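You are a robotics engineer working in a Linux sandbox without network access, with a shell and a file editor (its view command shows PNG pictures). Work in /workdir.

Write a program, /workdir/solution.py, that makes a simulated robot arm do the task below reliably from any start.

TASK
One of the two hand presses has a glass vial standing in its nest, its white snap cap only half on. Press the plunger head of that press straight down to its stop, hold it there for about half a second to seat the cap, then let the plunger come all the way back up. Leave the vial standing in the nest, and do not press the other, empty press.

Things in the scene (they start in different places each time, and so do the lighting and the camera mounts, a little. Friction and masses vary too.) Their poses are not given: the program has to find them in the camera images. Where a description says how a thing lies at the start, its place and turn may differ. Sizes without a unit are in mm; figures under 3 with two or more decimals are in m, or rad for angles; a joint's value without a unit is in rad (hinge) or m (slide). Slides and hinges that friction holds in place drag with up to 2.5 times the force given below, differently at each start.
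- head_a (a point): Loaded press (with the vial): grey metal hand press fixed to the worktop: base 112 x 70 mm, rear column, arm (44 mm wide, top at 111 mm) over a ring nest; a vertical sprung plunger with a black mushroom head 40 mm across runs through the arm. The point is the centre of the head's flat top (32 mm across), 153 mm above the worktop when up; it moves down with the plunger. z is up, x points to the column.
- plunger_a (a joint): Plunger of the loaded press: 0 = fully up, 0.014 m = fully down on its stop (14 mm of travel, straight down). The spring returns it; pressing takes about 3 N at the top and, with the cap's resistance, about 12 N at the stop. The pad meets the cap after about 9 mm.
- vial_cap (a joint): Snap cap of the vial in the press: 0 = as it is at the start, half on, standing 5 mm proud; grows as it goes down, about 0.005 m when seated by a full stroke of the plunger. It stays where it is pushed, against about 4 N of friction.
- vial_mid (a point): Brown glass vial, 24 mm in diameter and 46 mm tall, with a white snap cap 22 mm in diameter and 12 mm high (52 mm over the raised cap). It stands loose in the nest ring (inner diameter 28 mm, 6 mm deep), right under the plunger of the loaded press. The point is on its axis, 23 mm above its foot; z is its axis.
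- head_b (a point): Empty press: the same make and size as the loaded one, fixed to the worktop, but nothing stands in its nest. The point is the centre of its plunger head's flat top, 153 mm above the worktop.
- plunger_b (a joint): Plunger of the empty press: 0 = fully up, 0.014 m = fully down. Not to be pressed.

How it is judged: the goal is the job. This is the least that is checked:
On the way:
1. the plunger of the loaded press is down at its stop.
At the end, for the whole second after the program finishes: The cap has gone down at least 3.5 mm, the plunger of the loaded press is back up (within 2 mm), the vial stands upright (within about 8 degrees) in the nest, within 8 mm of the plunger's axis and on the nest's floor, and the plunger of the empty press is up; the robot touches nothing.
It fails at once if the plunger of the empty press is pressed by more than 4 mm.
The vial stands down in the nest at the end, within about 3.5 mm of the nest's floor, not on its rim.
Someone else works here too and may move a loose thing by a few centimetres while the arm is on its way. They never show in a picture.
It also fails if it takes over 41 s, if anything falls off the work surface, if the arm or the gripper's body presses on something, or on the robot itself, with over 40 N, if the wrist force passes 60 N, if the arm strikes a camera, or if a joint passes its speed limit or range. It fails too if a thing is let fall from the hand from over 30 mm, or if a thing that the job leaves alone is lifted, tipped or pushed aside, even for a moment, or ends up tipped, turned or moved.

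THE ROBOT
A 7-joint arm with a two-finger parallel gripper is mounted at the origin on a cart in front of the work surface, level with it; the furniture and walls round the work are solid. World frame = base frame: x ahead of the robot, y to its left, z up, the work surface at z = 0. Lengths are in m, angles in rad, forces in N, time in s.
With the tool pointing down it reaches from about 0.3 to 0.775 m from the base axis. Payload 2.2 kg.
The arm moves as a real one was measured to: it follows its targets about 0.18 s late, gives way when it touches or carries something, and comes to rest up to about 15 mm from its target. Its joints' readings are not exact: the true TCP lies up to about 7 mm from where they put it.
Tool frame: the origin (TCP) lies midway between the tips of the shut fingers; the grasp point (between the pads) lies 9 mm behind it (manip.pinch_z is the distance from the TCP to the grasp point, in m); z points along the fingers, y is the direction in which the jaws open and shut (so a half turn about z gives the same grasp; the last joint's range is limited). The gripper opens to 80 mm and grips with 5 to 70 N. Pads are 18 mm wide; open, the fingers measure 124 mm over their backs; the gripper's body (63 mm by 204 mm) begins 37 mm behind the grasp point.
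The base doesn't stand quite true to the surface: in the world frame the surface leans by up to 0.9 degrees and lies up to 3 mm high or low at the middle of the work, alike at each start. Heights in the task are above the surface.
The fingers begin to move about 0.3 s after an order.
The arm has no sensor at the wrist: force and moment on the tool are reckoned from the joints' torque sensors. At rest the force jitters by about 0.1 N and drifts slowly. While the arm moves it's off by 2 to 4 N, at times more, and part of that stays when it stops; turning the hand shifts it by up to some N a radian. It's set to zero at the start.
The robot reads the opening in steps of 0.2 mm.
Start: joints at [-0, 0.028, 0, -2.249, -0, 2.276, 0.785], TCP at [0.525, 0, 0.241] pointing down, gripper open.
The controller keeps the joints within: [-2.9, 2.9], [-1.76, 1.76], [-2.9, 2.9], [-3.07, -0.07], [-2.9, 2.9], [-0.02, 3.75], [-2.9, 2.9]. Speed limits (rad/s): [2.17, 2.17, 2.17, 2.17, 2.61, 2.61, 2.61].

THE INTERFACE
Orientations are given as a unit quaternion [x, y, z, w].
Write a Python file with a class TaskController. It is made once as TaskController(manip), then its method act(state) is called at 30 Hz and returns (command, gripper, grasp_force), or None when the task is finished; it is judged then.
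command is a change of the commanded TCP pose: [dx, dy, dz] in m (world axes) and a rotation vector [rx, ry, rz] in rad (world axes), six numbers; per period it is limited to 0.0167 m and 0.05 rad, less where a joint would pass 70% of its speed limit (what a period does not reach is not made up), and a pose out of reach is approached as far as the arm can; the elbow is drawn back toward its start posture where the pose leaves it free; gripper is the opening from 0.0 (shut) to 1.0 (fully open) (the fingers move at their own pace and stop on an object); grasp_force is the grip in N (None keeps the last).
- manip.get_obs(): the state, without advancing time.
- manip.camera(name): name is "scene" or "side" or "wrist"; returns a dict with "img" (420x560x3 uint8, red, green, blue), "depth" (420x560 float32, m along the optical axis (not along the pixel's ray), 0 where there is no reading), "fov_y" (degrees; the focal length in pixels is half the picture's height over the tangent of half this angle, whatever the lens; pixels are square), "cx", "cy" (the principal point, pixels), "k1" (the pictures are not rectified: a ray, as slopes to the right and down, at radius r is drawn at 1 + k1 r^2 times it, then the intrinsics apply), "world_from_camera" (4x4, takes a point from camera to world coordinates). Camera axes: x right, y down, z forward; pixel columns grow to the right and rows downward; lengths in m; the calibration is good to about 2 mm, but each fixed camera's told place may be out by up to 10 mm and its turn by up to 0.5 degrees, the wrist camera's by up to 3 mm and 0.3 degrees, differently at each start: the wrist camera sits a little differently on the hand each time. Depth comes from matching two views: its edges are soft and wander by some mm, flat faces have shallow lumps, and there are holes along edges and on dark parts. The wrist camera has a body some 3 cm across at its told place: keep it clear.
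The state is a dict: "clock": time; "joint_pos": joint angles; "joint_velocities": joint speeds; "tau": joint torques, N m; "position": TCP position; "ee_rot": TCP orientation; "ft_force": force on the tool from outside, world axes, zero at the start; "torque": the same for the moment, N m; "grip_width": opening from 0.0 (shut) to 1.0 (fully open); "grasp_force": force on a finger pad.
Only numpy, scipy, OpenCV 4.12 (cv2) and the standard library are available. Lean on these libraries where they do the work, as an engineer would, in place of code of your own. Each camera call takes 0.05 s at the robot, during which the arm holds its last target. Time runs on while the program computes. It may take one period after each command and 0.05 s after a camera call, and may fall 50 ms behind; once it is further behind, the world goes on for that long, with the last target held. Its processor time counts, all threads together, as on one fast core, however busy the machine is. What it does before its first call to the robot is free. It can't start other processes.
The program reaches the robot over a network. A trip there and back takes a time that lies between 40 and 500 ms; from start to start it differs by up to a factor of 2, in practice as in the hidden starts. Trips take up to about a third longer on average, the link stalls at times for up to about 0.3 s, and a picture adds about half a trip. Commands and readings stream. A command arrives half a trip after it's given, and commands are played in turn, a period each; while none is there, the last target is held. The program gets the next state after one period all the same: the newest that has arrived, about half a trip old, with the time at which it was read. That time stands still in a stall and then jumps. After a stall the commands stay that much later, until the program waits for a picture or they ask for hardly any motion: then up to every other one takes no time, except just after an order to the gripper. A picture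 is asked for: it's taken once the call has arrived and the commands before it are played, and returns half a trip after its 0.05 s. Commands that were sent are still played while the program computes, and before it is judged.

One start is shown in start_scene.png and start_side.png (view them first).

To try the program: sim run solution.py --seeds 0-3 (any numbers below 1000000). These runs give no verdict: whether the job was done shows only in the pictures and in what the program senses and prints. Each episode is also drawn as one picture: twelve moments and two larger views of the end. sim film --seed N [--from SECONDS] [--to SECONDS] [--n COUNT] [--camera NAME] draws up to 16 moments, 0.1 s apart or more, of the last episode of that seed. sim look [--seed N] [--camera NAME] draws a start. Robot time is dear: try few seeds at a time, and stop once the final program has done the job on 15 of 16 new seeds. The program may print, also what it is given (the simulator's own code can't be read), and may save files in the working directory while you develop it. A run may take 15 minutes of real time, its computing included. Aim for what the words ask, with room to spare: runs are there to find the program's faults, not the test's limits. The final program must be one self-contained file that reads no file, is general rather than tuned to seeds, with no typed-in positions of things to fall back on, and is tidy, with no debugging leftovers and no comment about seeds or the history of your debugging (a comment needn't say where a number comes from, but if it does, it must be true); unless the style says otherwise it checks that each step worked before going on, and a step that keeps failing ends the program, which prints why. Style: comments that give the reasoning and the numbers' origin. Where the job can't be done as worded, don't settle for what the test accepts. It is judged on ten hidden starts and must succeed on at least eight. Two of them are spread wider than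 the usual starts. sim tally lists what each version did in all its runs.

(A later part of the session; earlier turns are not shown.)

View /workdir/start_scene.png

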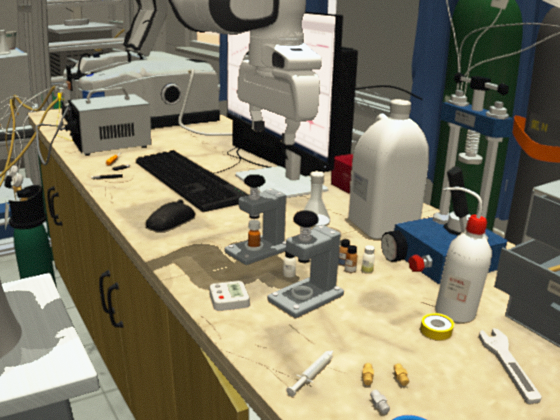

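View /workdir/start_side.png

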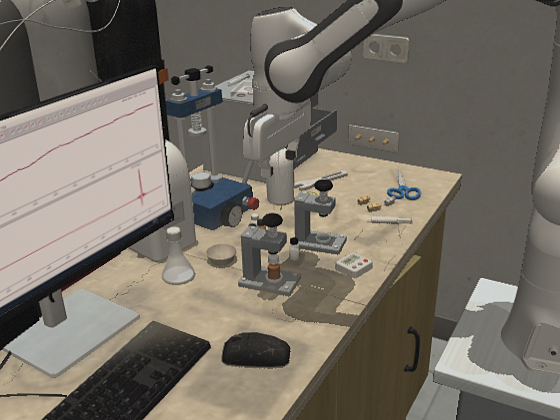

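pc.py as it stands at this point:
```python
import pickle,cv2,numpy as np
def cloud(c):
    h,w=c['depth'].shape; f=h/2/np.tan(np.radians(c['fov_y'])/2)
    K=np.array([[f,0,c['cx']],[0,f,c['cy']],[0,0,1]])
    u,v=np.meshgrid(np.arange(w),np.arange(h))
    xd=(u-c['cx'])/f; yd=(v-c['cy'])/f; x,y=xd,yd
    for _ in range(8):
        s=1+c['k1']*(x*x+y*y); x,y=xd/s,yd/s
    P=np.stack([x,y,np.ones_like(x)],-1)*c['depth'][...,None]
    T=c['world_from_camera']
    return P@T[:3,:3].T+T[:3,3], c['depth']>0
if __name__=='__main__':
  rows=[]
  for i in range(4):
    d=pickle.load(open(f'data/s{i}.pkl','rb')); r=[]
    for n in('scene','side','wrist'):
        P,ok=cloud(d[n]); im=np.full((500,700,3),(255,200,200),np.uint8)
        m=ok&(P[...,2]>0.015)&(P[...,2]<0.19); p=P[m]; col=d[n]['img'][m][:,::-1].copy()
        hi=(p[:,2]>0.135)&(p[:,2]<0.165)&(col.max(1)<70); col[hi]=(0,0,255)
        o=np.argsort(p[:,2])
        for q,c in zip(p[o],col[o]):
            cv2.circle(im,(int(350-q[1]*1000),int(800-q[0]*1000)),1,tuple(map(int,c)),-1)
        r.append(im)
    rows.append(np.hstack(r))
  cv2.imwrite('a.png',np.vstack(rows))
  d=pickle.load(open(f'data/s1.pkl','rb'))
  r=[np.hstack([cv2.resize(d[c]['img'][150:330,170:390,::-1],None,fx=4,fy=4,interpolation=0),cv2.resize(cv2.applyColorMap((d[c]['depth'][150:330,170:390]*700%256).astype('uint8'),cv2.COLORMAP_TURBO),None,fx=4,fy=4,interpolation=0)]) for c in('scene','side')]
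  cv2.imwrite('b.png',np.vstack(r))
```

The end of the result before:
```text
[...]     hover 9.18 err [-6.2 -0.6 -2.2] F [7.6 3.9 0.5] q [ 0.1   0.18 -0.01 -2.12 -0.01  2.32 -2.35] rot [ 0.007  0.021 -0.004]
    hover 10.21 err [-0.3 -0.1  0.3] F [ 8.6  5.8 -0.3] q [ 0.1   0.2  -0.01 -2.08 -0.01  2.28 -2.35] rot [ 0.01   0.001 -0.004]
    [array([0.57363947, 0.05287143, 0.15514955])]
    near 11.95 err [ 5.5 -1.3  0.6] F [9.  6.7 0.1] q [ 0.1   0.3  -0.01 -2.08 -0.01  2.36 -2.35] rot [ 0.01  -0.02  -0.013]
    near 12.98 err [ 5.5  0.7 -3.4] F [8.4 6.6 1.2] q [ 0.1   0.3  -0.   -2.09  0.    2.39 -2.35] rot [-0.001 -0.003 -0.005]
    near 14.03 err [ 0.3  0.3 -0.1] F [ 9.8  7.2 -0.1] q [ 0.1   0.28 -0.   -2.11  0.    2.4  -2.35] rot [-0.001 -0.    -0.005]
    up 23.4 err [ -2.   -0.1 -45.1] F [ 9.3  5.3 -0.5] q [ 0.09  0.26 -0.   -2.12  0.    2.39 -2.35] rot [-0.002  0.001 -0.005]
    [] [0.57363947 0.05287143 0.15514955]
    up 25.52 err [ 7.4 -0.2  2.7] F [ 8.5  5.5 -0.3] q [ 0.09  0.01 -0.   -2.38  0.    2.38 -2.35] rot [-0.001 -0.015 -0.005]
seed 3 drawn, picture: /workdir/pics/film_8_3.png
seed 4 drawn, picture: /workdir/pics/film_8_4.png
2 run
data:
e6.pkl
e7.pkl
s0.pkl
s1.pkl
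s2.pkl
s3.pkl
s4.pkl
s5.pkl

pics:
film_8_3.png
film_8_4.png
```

```bash
cd /workdir; cat > v2.py <<'E'
import pickle,cv2,numpy as np
rows=[]
for i in (6,7):
    log,p=pickle.load(open(f'data/e{i}.pkl','rb'))
    r=[p[k+'wrist']['img'][:,:,::-1] for k in('survey','insp','hover','near','down','insp2')]
    rows+= [np.hstack(r[:3]),np.hstack(r[3:])]
    L=[l for l in log if l[0] in('press','hold','up')]
    for t,s,c in L[:260:4]: print(t,round(s['clock'],2),((c-L[0][2])*1e3).round(1),((s['position']-L[0][1]['position'])*1e3).round(1),(s['ft_force']-L[0][1]['ft_force']).round(1))
cv2.imwrite('a.png',np.vstack(rows))
E
python v2.py
```

View /workdir/a.png

View /workdir/pics/film_8_4.png

```text
press 13.78 [0. 0. 0.] [0. 0. 0.] [0. 0. 0.]
press 14.12 [ 0.   0.  -1.6] [-0. -0. -0.] [0.2 0.4 0.1]
press 14.26 [ 0.   0.  -3.2] [-0.1  0.  -0.1] [ 0.1  0.2 -0.3]
press 14.39 [ 0.   0.  -4.8] [-0.4  0.2 -0.6] [ 0.5 -1.   0.2]
press 14.53 [ 0.   0.  -6.4] [-1.   0.4 -1.4] [-0.7  0.1  0.3]
press 14.66 [ 0.  0. -8.] [-1.5  0.6 -2.1] [-2.2  0.2 -0.3]
press 14.79 [ 0.   0.  -9.6] [-2.   0.8 -2.9] [-2.3 -0.4 -0.3]
press 14.93 [  0.    0.  -11.2] [-2.5  1.  -3.6] [-1.7 -0.5  0.3]
press 15.06 [  0.    0.  -12.8] [-3.   1.2 -4.3] [-2.6 -1.2  0.4]
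press 15.18 [  0.    0.  -14.4] [-3.5  1.4 -5. ] [-1.  -1.3  0.8]
press 15.32 [  0.   0. -16.] [-3.9  1.6 -5.8] [-1.  -0.9  1.7]
press 15.46 [  0.    0.  -17.6] [-4.1  1.7 -7.1] [-0.  -2.   0.8]
press 15.59 [  0.    0.  -19.2] [-4.2  1.7 -8.7] [-0.4 -1.3  1.2]
press 15.72 [  0.    0.  -20.8] [ -4.2   1.7 -10.4] [ 1.3 -0.5  4.5]
press 15.85 [  0.    0.  -22.4] [ -4.2   1.7 -10.5] [ 0.8 -0.3  5.6]
press 15.99 [  0.   0. -24.] [ -4.2   1.7 -10.7] [ 1.1 -0.9  6. ]
press 16.12 [  0.    0.  -25.6] [ -4.2   1.7 -11. ] [ 0.1 -1.1  5.6]
press 16.26 [  0.    0.  -27.2] [ -4.2   1.8 -12. ] [-1.2 -0.3  7. ]
press 16.39 [  0.    0.  -28.8] [ -4.2   1.8 -13.2] [-1.2 -0.9  7. ]
press 16.52 [  0.    0.  -30.4] [ -4.2   1.8 -14.4] [-2.4 -0.4  7. ]
press 16.66 [  0.   0. -32.] [ -4.1   1.9 -15.6] [-3.5 -0.2  6.2]
press 16.79 [  0.    0.  -33.6] [ -4.1   1.9 -16.8] [-4.5 -0.5  6.1]
press 16.93 [  0.    0.  -35.2] [ -4.1   1.9 -17.9] [-4.4  0.8  6.8]
press 17.06 [  0.    0.  -36.8] [ -4.1   1.9 -19.1] [-3.2  1.2  7.7]
press 17.19 [  0.    0.  -38.4] [ -4.1   1.9 -19.5] [-5.1  2.2 12.8]
press 17.32 [  0.   0. -40.] [ -4.1   1.9 -19.5] [-5.   2.2 13.5]
press 17.46 [  0.    0.  -41.6] [ -4.1   1.9 -19.5] [-6.3  2.8 15.9]
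press 17.59 [  0.    0.  -43.2] [ -4.1   1.9 -19.6] [-5.9  2.9 16.3]
press 17.72 [  0.    0.  -44.8] [ -4.1   2.  -19.8] [-5.8  3.  16.4]
press 17.86 [  0.    0.  -46.4] [ -4.1   2.  -20.1] [-5.1  3.1 16.1]
press 17.99 [  0.   0. -48.] [ -4.1   2.  -20.3] [-4.8  3.  16.4]
press 18.12 [  0.    0.  -49.6] [ -4.1   2.  -20.8] [-4.9  1.7 17.1]
press 18.26 [  0.    0.  -51.2] [ -4.1   2.1 -22. ] [-4.  -0.  17.7]
press 18.39 [  0.    0.  -52.8] [ -4.1   2.1 -23.3] [-3.6 -0.2 17.7]
press 18.52 [  0.    0.  -54.4] [ -4.1   2.1 -24.5] [-3.7 -0.9 16.6]
press 18.66 [  0.   0. -56.] [ -4.    2.1 -24.6] [-6.3  0.7 21.3]
press 18.79 [  0.    0.  -57.6] [ -4.1   2.1 -24.6] [-6.5  1.  22. ]
hold 18.93 [  0.    0.  -58.8] [ -4.    2.1 -24.6] [-7.7  1.5 24.3]
hold 19.06 [  0.    0.  -58.8] [ -4.    2.1 -24.7] [-8.6  1.5 26.2]
hold 19.19 [  0.    0.  -58.8] [ -4.    2.1 -24.7] [-9.2  1.9 26.9]
hold 19.32 [  0.    0.  -58.8] [ -4.    2.1 -24.7] [-9.1  1.8 27. ]
hold 19.46 [  0.    0.  -58.8] [ -4.    2.1 -24.7] [-9.2  1.8 27. ]
hold 19.59 [  0.    0.  -58.8] [ -4.    2.1 -24.7] [-9.1  1.7 27. ]
hold 19.73 [  0.    0.  -58.8] [ -4.    2.1 -24.7] [-9.1  1.8 27. ]
up 20.05 [  0.   -0.  -57.9] [ -4.    2.1 -24.7] [-9.1  1.9 27.1]
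up 20.18 [  0.1  -0.1 -55.4] [ -4.    2.1 -24.7] [-9.1  1.8 27.1]
up 20.32 [  0.3  -0.2 -51.3] [ -4.    2.1 -24.7] [-9.2  1.9 27. ]
up 20.45 [  0.5  -0.3 -45.8] [ -4.    2.1 -24.6] [-8.7  1.8 24.8]
up 20.58 [  0.7  -0.5 -39.1] [ -4.    2.1 -24.6] [-7.6  1.6 21.7]
up 20.72 [  1.   -0.6 -31.6] [ -4.    2.1 -24.5] [-5.7  0.8 17.2]
up 20.85 [  1.3  -0.8 -23.5] [ -4.1   2.1 -24.4] [-2.  -0.6 11.3]
up 20.98 [  1.6  -1.  -15.3] [ -4.1   2.1 -24. ] [-0.6 -0.8  7.5]
up 21.12 [ 1.9 -1.2 -7.2] [ -4.1   2.  -20.7] [-3.3  0.6  6.1]
up 21.25 [ 2.2 -1.4  0.3] [ -4.1   1.8 -14.5] [-2.8 -1.7  5.5]
up 21.38 [ 2.5 -1.5  7. ] [-4.2  1.7 -8.2] [ 0.6 -2.5 -0.2]
up 21.52 [ 2.7 -1.7 12.5] [-3.8  1.6 -4. ] [ 1.1 -0.7  0.5]
up 21.65 [ 2.8 -1.7 16.6] [-3.2  1.5  1.1] [-0.4 -0.8  0. ]
up 21.78 [ 2.9 -1.8 19.2] [-2.6  1.3  6.8] [-0.  -0.3  1.8]
up 21.92 [ 2.9 -1.8 20. ] [-2.3  1.3 11.8] [-0.4 -0.4  1. ]
up 22.05 [ 2.9 -1.8 20. ] [-2.2  1.3 15.1] [0.4 0.  0.2]
up 22.18 [ 2.9 -1.8 20. ] [-2.3  1.3 16.5] [-0.3 -1.2 -0.2]
up 22.32 [ 2.9 -1.8 20. ] [-2.4  1.4 16.6] [-0.1 -0.6  0.3]
up 22.45 [ 2.9 -1.8 20. ] [-2.4  1.4 16.6] [-0.4 -0.6  0.5]
up 22.58 [ 2.9 -1.8 20. ] [-2.4  1.4 16.6] [-0.3 -0.7  0.5]
up 22.9 [ 2.3 -1.6 20.2] [-2.4  1.4 16.6] [-0.3 -0.6  0.5]
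press 14.03 [0. 0. 0.] [0. 0. 0.] [0. 0. 0.]
press 14.37 [ 0.   0.  -1.6] [-0. -0. -0.] [0.2 0.  0. ]
press 14.49 [ 0.   0.  -3.2] [-0.1 -0.  -0.1] [0.  0.5 0.1]
press 14.62 [ 0.   0.  -4.8] [-0.4 -0.  -0.7] [0.  0.1 1.3]
press 14.77 [ 0.   0.  -6.4] [-1.  -0.1 -1.6] [-0.1 -0.8  0.8]
press 14.89 [ 0.  0. -8.] [-1.5 -0.2 -2.4] [-0.4 -0.9  0.7]
press 15.03 [ 0.   0.  -9.6] [-2.1 -0.2 -3.3] [-0.2 -2.8  0.2]
press 15.16 [  0.    0.  -11.2] [-2.6 -0.3 -4.1] [ 0.  -3.2  0.1]
press 15.3 [  0.    0.  -12.8] [-3.2 -0.3 -5. ] [ 0.2 -2.3 -0.8]
press 15.43 [  0.    0.  -14.4] [-3.7 -0.4 -5.8] [-1.  -1.8  1.5]
press 15.56 [  0.   0. -16.] [-4.2 -0.4 -6.6] [-0.3 -2.4  0.8]
press 15.69 [  0.    0.  -17.6] [-4.5 -0.5 -7.6] [-1.6 -1.9  4.5]
press 15.82 [  0.    0.  -19.2] [-4.5 -0.5 -7.7] [-2.8 -2.   5.2]
press 15.96 [  0.    0.  -20.8] [-4.5 -0.4 -7.7] [-2.7 -1.6  5. ]
press 16.1 [  0.    0.  -22.4] [-4.5 -0.4 -8.1] [-2.6 -1.8  4.8]
press 16.23 [  0.   0. -24.] [-4.5 -0.4 -8.5] [-4.1 -1.4  4.4]
press 16.36 [  0.    0.  -25.6] [-4.5 -0.4 -9.5] [-4.6 -3.2  4.5]
press 16.49 [  0.    0.  -27.2] [ -4.5  -0.4 -10.6] [-3.6 -2.2  6.5]
press 16.63 [  0.    0.  -28.8] [ -4.5  -0.3 -11.9] [-3.  -0.6  5.2]
press 16.76 [  0.    0.  -30.4] [ -4.5  -0.3 -12.9] [-2.8 -1.3  5.6]
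press 16.9 [  0.   0. -32.] [ -4.5  -0.3 -14. ] [-4.2 -2.3  5.7]
press 17.03 [  0.    0.  -33.6] [ -4.5  -0.3 -15. ] [-4.4 -1.8  6.4]
press 17.16 [  0.    0.  -35.2] [ -4.5  -0.2 -16.1] [-5.1 -1.7  7.2]
press 17.3 [  0.    0.  -36.8] [ -4.5  -0.2 -16.8] [-6.6 -2.3 11.1]
press 17.43 [  0.    0.  -38.4] [ -4.5  -0.2 -16.9] [-5.8 -2.1  9.3]
press 17.57 [  0.   0. -40.] [ -4.5  -0.2 -16.9] [-5.9 -1.8 11. ]
press 17.69 [  0.    0.  -41.6] [ -4.5  -0.2 -16.9] [-6.2 -1.7 12.3]
press 17.83 [  0.    0.  -43.2] [ -4.5  -0.2 -17. ] [-6.1 -1.5 12.8]
press 17.96 [  0.    0.  -44.8] [ -4.5  -0.2 -17.3] [-5.9 -1.4 12.9]
press 18.1 [  0.    0.  -46.4] [ -4.6  -0.2 -17.7] [-5.4 -2.2 12.9]
press 18.23 [  0.   0. -48.] [ -4.6  -0.2 -18.2] [-5.1 -2.6 13.1]
press 18.37 [  0.    0.  -49.6] [ -4.6  -0.1 -19.3] [-3.5 -3.4 12.7]
press 18.49 [  0.    0.  -51.2] [ -4.6  -0.1 -20.4] [-5.2 -2.7 13.6]
press 18.62 [  0.    0.  -52.8] [ -4.6  -0.1 -21.6] [-5.6 -3.3 13.4]
press 18.76 [  0.    0.  -54.4] [ -4.5  -0.1 -22. ] [-8.6 -3.  17.2]
press 18.9 [  0.   0. -56.] [ -4.6  -0.1 -22. ] [-8.7 -3.2 16.9]
press 19.02 [  0.    0.  -57.6] [ -4.5  -0.1 -22.1] [-9.1 -3.2 18.2]
press 19.16 [  0.    0.  -59.2] [ -4.6  -0.1 -22.1] [-9.8 -3.2 19.7]
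press 19.3 [  0.    0.  -60.8] [ -4.6  -0.1 -22.1] [-10.3  -3.3  20.8]
press 19.43 [  0.    0.  -62.4] [ -4.5  -0.  -22.2] [-11.   -3.4  22.3]
press 19.57 [  0.   0. -64.] [ -4.5  -0.  -22.2] [-11.6  -3.1  23.8]
hold 19.69 [  0.    0.  -64.4] [ -4.5  -0.  -22.2] [-12.2  -3.2  25. ]
hold 19.82 [  0.    0.  -64.4] [ -4.5  -0.  -22.2] [-13.1  -3.1  26.3]
hold 19.96 [  0.    0.  -64.4] [ -4.5  -0.  -22.3] [-13.1  -2.9  26.2]
hold 20.09 [  0.    0.  -64.4] [ -4.5  -0.1 -22.3] [-13.1  -3.1  26.2]
hold 20.23 [  0.    0.  -64.4] [ -4.5  -0.  -22.3] [-12.9  -3.   26.2]
hold 20.37 [  0.    0.  -64.4] [ -4.5  -0.  -22.2] [-13.   -3.   26.1]
up 20.69 [  0.   -0.  -64.2] [ -4.5  -0.  -22.2] [-12.8  -2.9  26.2]
up 20.83 [  0.1  -0.  -62.6] [ -4.5  -0.1 -22.3] [-12.9  -3.   26.3]
up 20.97 [  0.3  -0.  -59.4] [ -4.5  -0.  -22.2] [-13.   -3.   26.3]
up 21.09 [  0.5  -0.  -54.7] [ -4.5  -0.  -22.2] [-12.9  -2.9  25.4]
up 21.23 [  0.9  -0.1 -48.9] [ -4.5  -0.  -22.2] [-12.2  -2.9  23.4]
up 21.36 [  1.3  -0.1 -42. ] [ -4.5  -0.  -22.1] [-11.6  -2.6  20.5]
up 21.49 [  1.7  -0.1 -34.6] [ -4.5  -0.  -22. ] [-10.3  -2.4  17.2]
up 21.63 [  2.1  -0.1 -26.7] [ -4.5  -0.  -21.9] [-8.1 -1.8 12.8]
up 21.76 [  2.5  -0.1 -18.9] [ -4.5  -0.  -21.8] [-5.4 -1.6  9.1]
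up 21.89 [  3.   -0.2 -11.4] [ -4.5  -0.1 -20.4] [-5.1 -1.4  8.1]
up 22.02 [ 3.4 -0.2 -4.6] [ -4.5  -0.2 -15.4] [-2.5  1.1  5.5]
up 22.16 [ 3.7 -0.2  1.3] [-4.5 -0.4 -9.4] [-2.3 -2.2  3.7]
up 22.3 [ 3.9 -0.2  5.9] [-4.2 -0.5 -5.2] [-1.2  0.5 -0.3]
up 22.43 [ 4.1 -0.2  9.1] [-3.6 -0.5 -3.2] [-1.3 -0.1 -0.5]
up 22.56 [ 4.2 -0.2 10.7] [-2.8 -0.4  0.2] [-1.7 -0.8 -1.1]
up 22.69 [ 4.2 -0.2 11. ] [-2.3 -0.4  4.2] [-1.  -1.1 -1.3]
up 22.83 [ 4.2 -0.2 11. ] [-2.2 -0.4  7.2] [-0.6 -1.2 -0.9]
up 22.96 [ 4.2 -0.2 11. ] [-2.2 -0.4  8. ] [ 0.  -1.9 -1.1]
```

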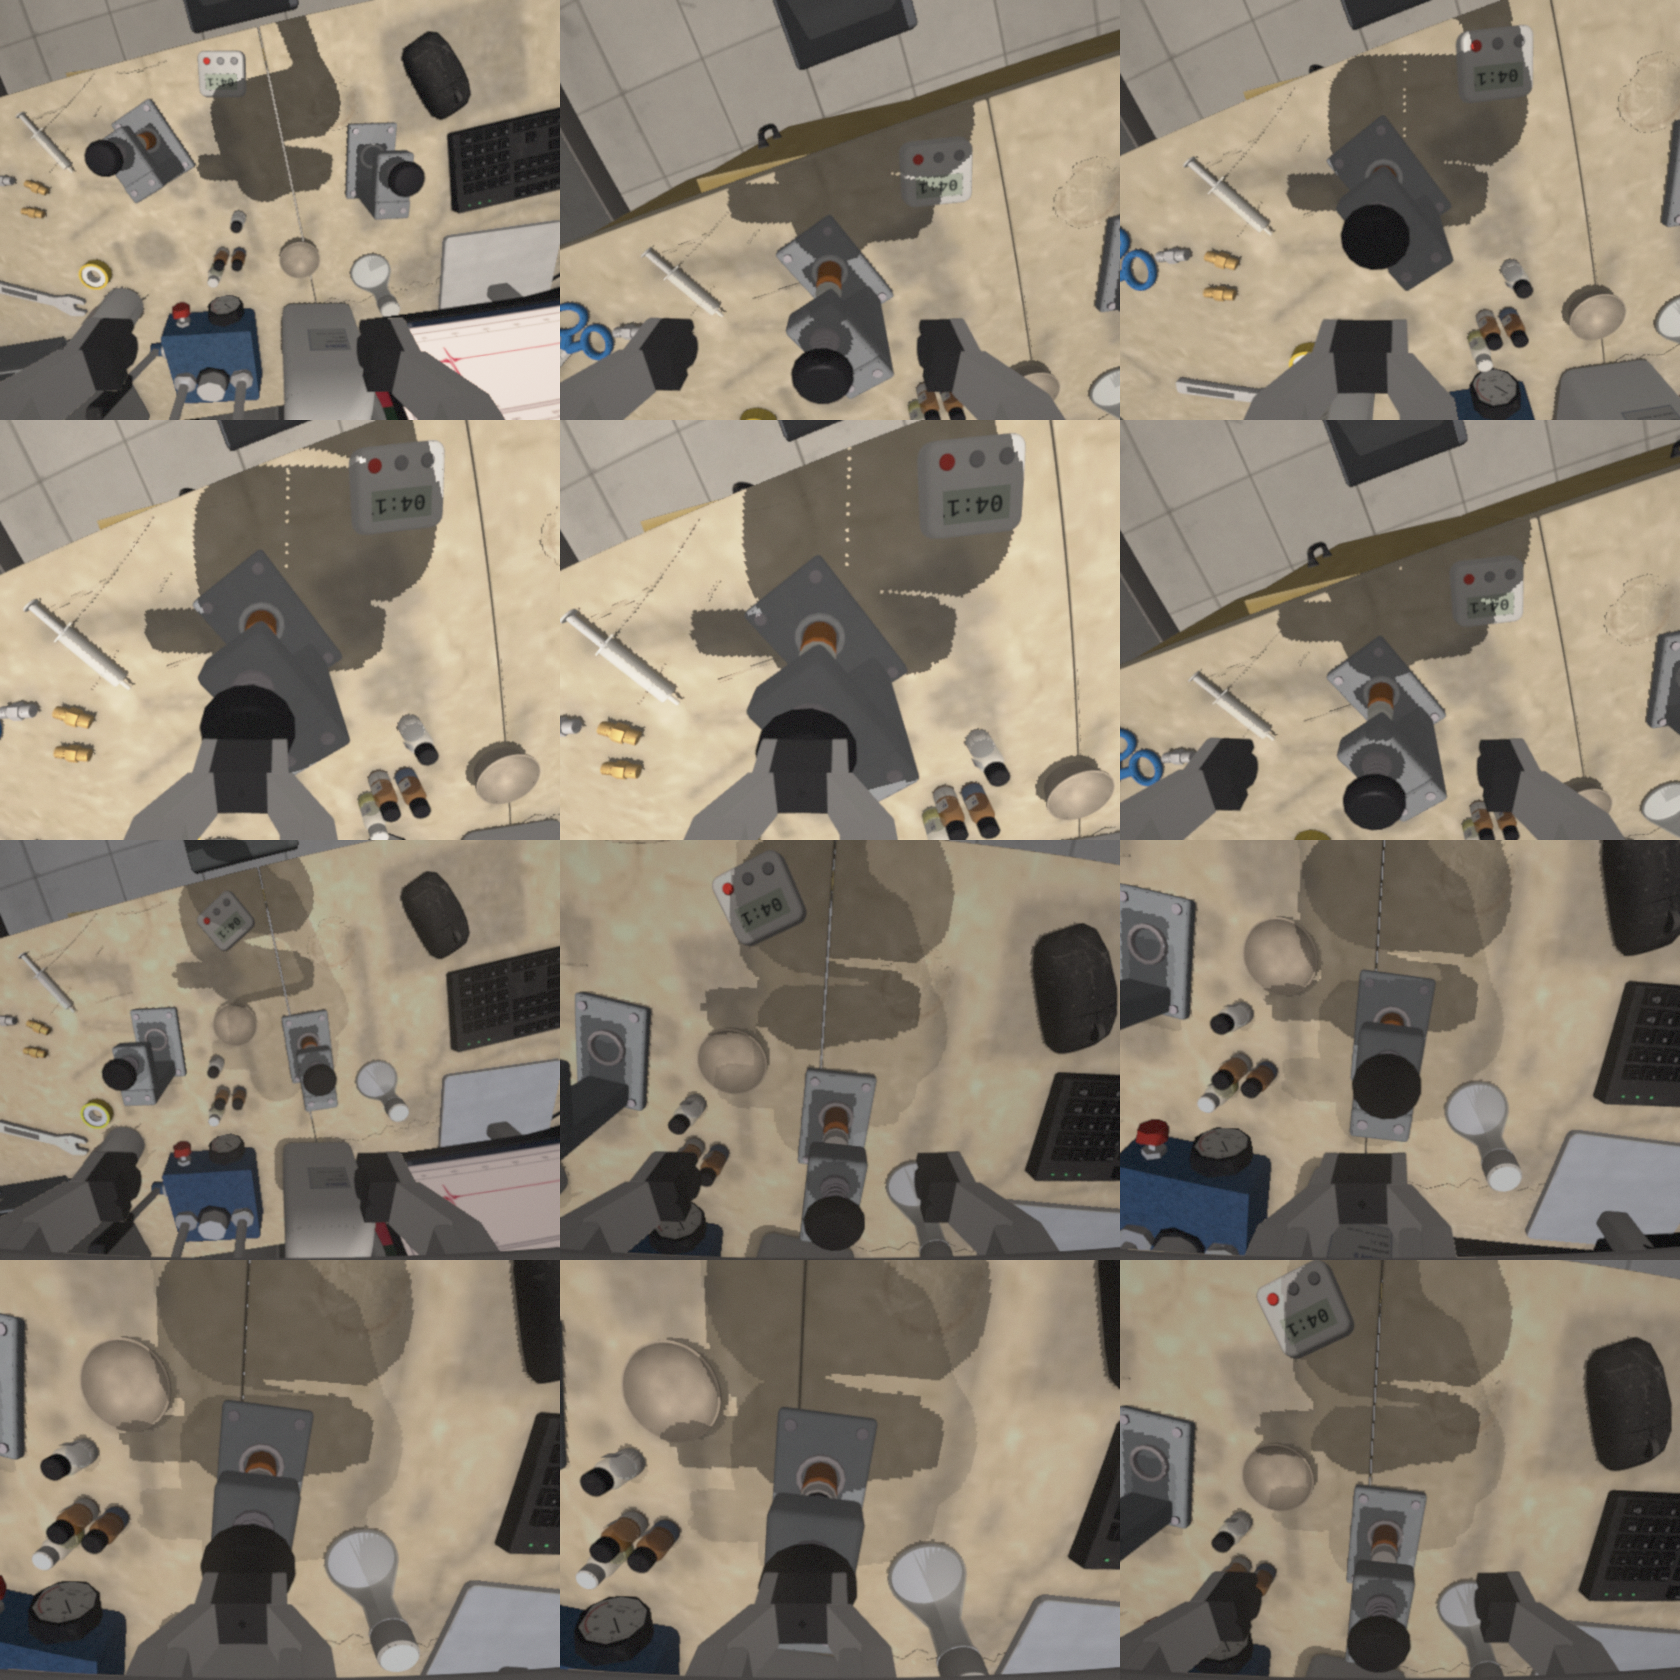

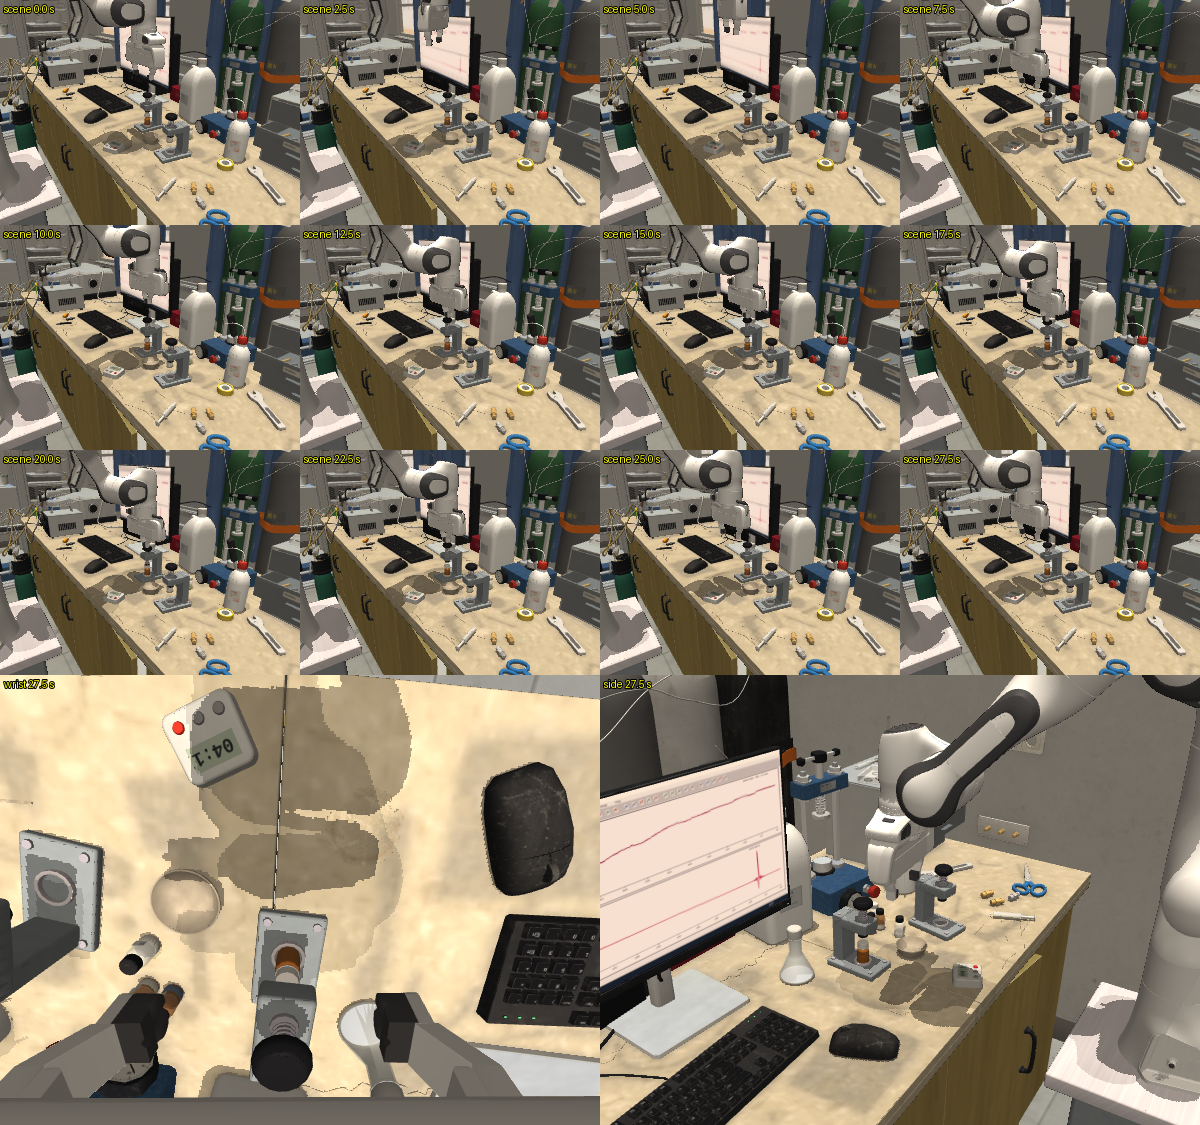

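```bash
cd /workdir; cat > v3.py <<'E'
import pickle,cv2,numpy as np
from pc import cloud
def proj(c,p):
    T=c['world_from_camera']; q=(p-T[:3,3])@T[:3,:3]; s=q[:2]/q[2]; f=210/np.tan(np.radians(c['fov_y'])/2)
    return s*(1+c['k1']*s@s)*f+[c['cx'],c['cy']] if 0 else s*(1+c['k1']*(s@s))*f+[c['cx'],c['cy']]
rows=[]
for i,h in ((6,[.4277,-.150,.045]),(7,[.5736,.053,.045])):
    log,p=pickle.load(open(f'data/e{i}.pkl','rb')); r=[]
    for k in('inspwrist','insp2wrist','surveyscene','insp2scene','surveyside','insp2side'):
        u,v=proj(p[k],np.array(h)).astype(int)
        r.append(cv2.resize(p[k]['img'][v-35:v+35,u-22:u+22,::-1],None,fx=7,fy=7,interpolation=0))
        P,ok=cloud(p[k]); hsv=cv2.cvtColor(p[k]['img'],cv2.COLOR_RGB2HSV)
        m=ok&(np.linalg.norm(P-[h[0],h[1],.035],axis=2)<.04)&(hsv[...,0]<20)&(hsv[...,1]>130)
        print(k,m.sum(),np.median(P[m],0).round(4),np.percentile(P[m][:,2],[3,97]).round(4),np.median(hsv[m],0))
    rows.append(np.hstack(r))
cv2.imwrite('a.png',np.vstack(rows))
E
python v3.py
```

View /workdir/a.png

```text
inspwrist 417 [ 0.4241 -0.1481  0.0389] [0.0218 0.0503] [ 13. 162.  75.]
insp2wrist 369 [ 0.4231 -0.1478  0.0369] [0.0223 0.0482] [ 13. 159.  75.]
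surveyscene 283 [ 0.4229 -0.151   0.0272] [0.015  0.0436] [ 14. 214.  65.]
insp2scene 245 [ 0.4225 -0.1508  0.0259] [0.0139 0.0405] [ 14. 209.  72.]
surveyside 121 [ 0.4257 -0.1413  0.0392] [0.0285 0.0567] [ 13. 147.  73.]
insp2side 106 [ 0.4247 -0.1405  0.0366] [0.0264 0.0524] [ 13. 145.  72.]
inspwrist 144 [0.5712 0.0529 0.0467] [0.0405 0.0494] [ 12. 150.  94.]
insp2wrist 82 [0.5695 0.054  0.0463] [0.0369 0.0486] [ 12. 144.  89.]
surveyscene 145 [0.5627 0.0506 0.0387] [0.0233 0.0534] [ 13. 179. 115.]
insp2scene 139 [0.5618 0.0511 0.0359] [0.0245 0.0498] [ 13. 175. 116.]
surveyside 34 [0.5717 0.0596 0.0348] [0.0217 0.0412] [ 12.  143.  124.5]
insp2side 20 [0.5695 0.0603 0.0342] [0.0087 0.039 ] [ 12.  144.5 130. ]
```

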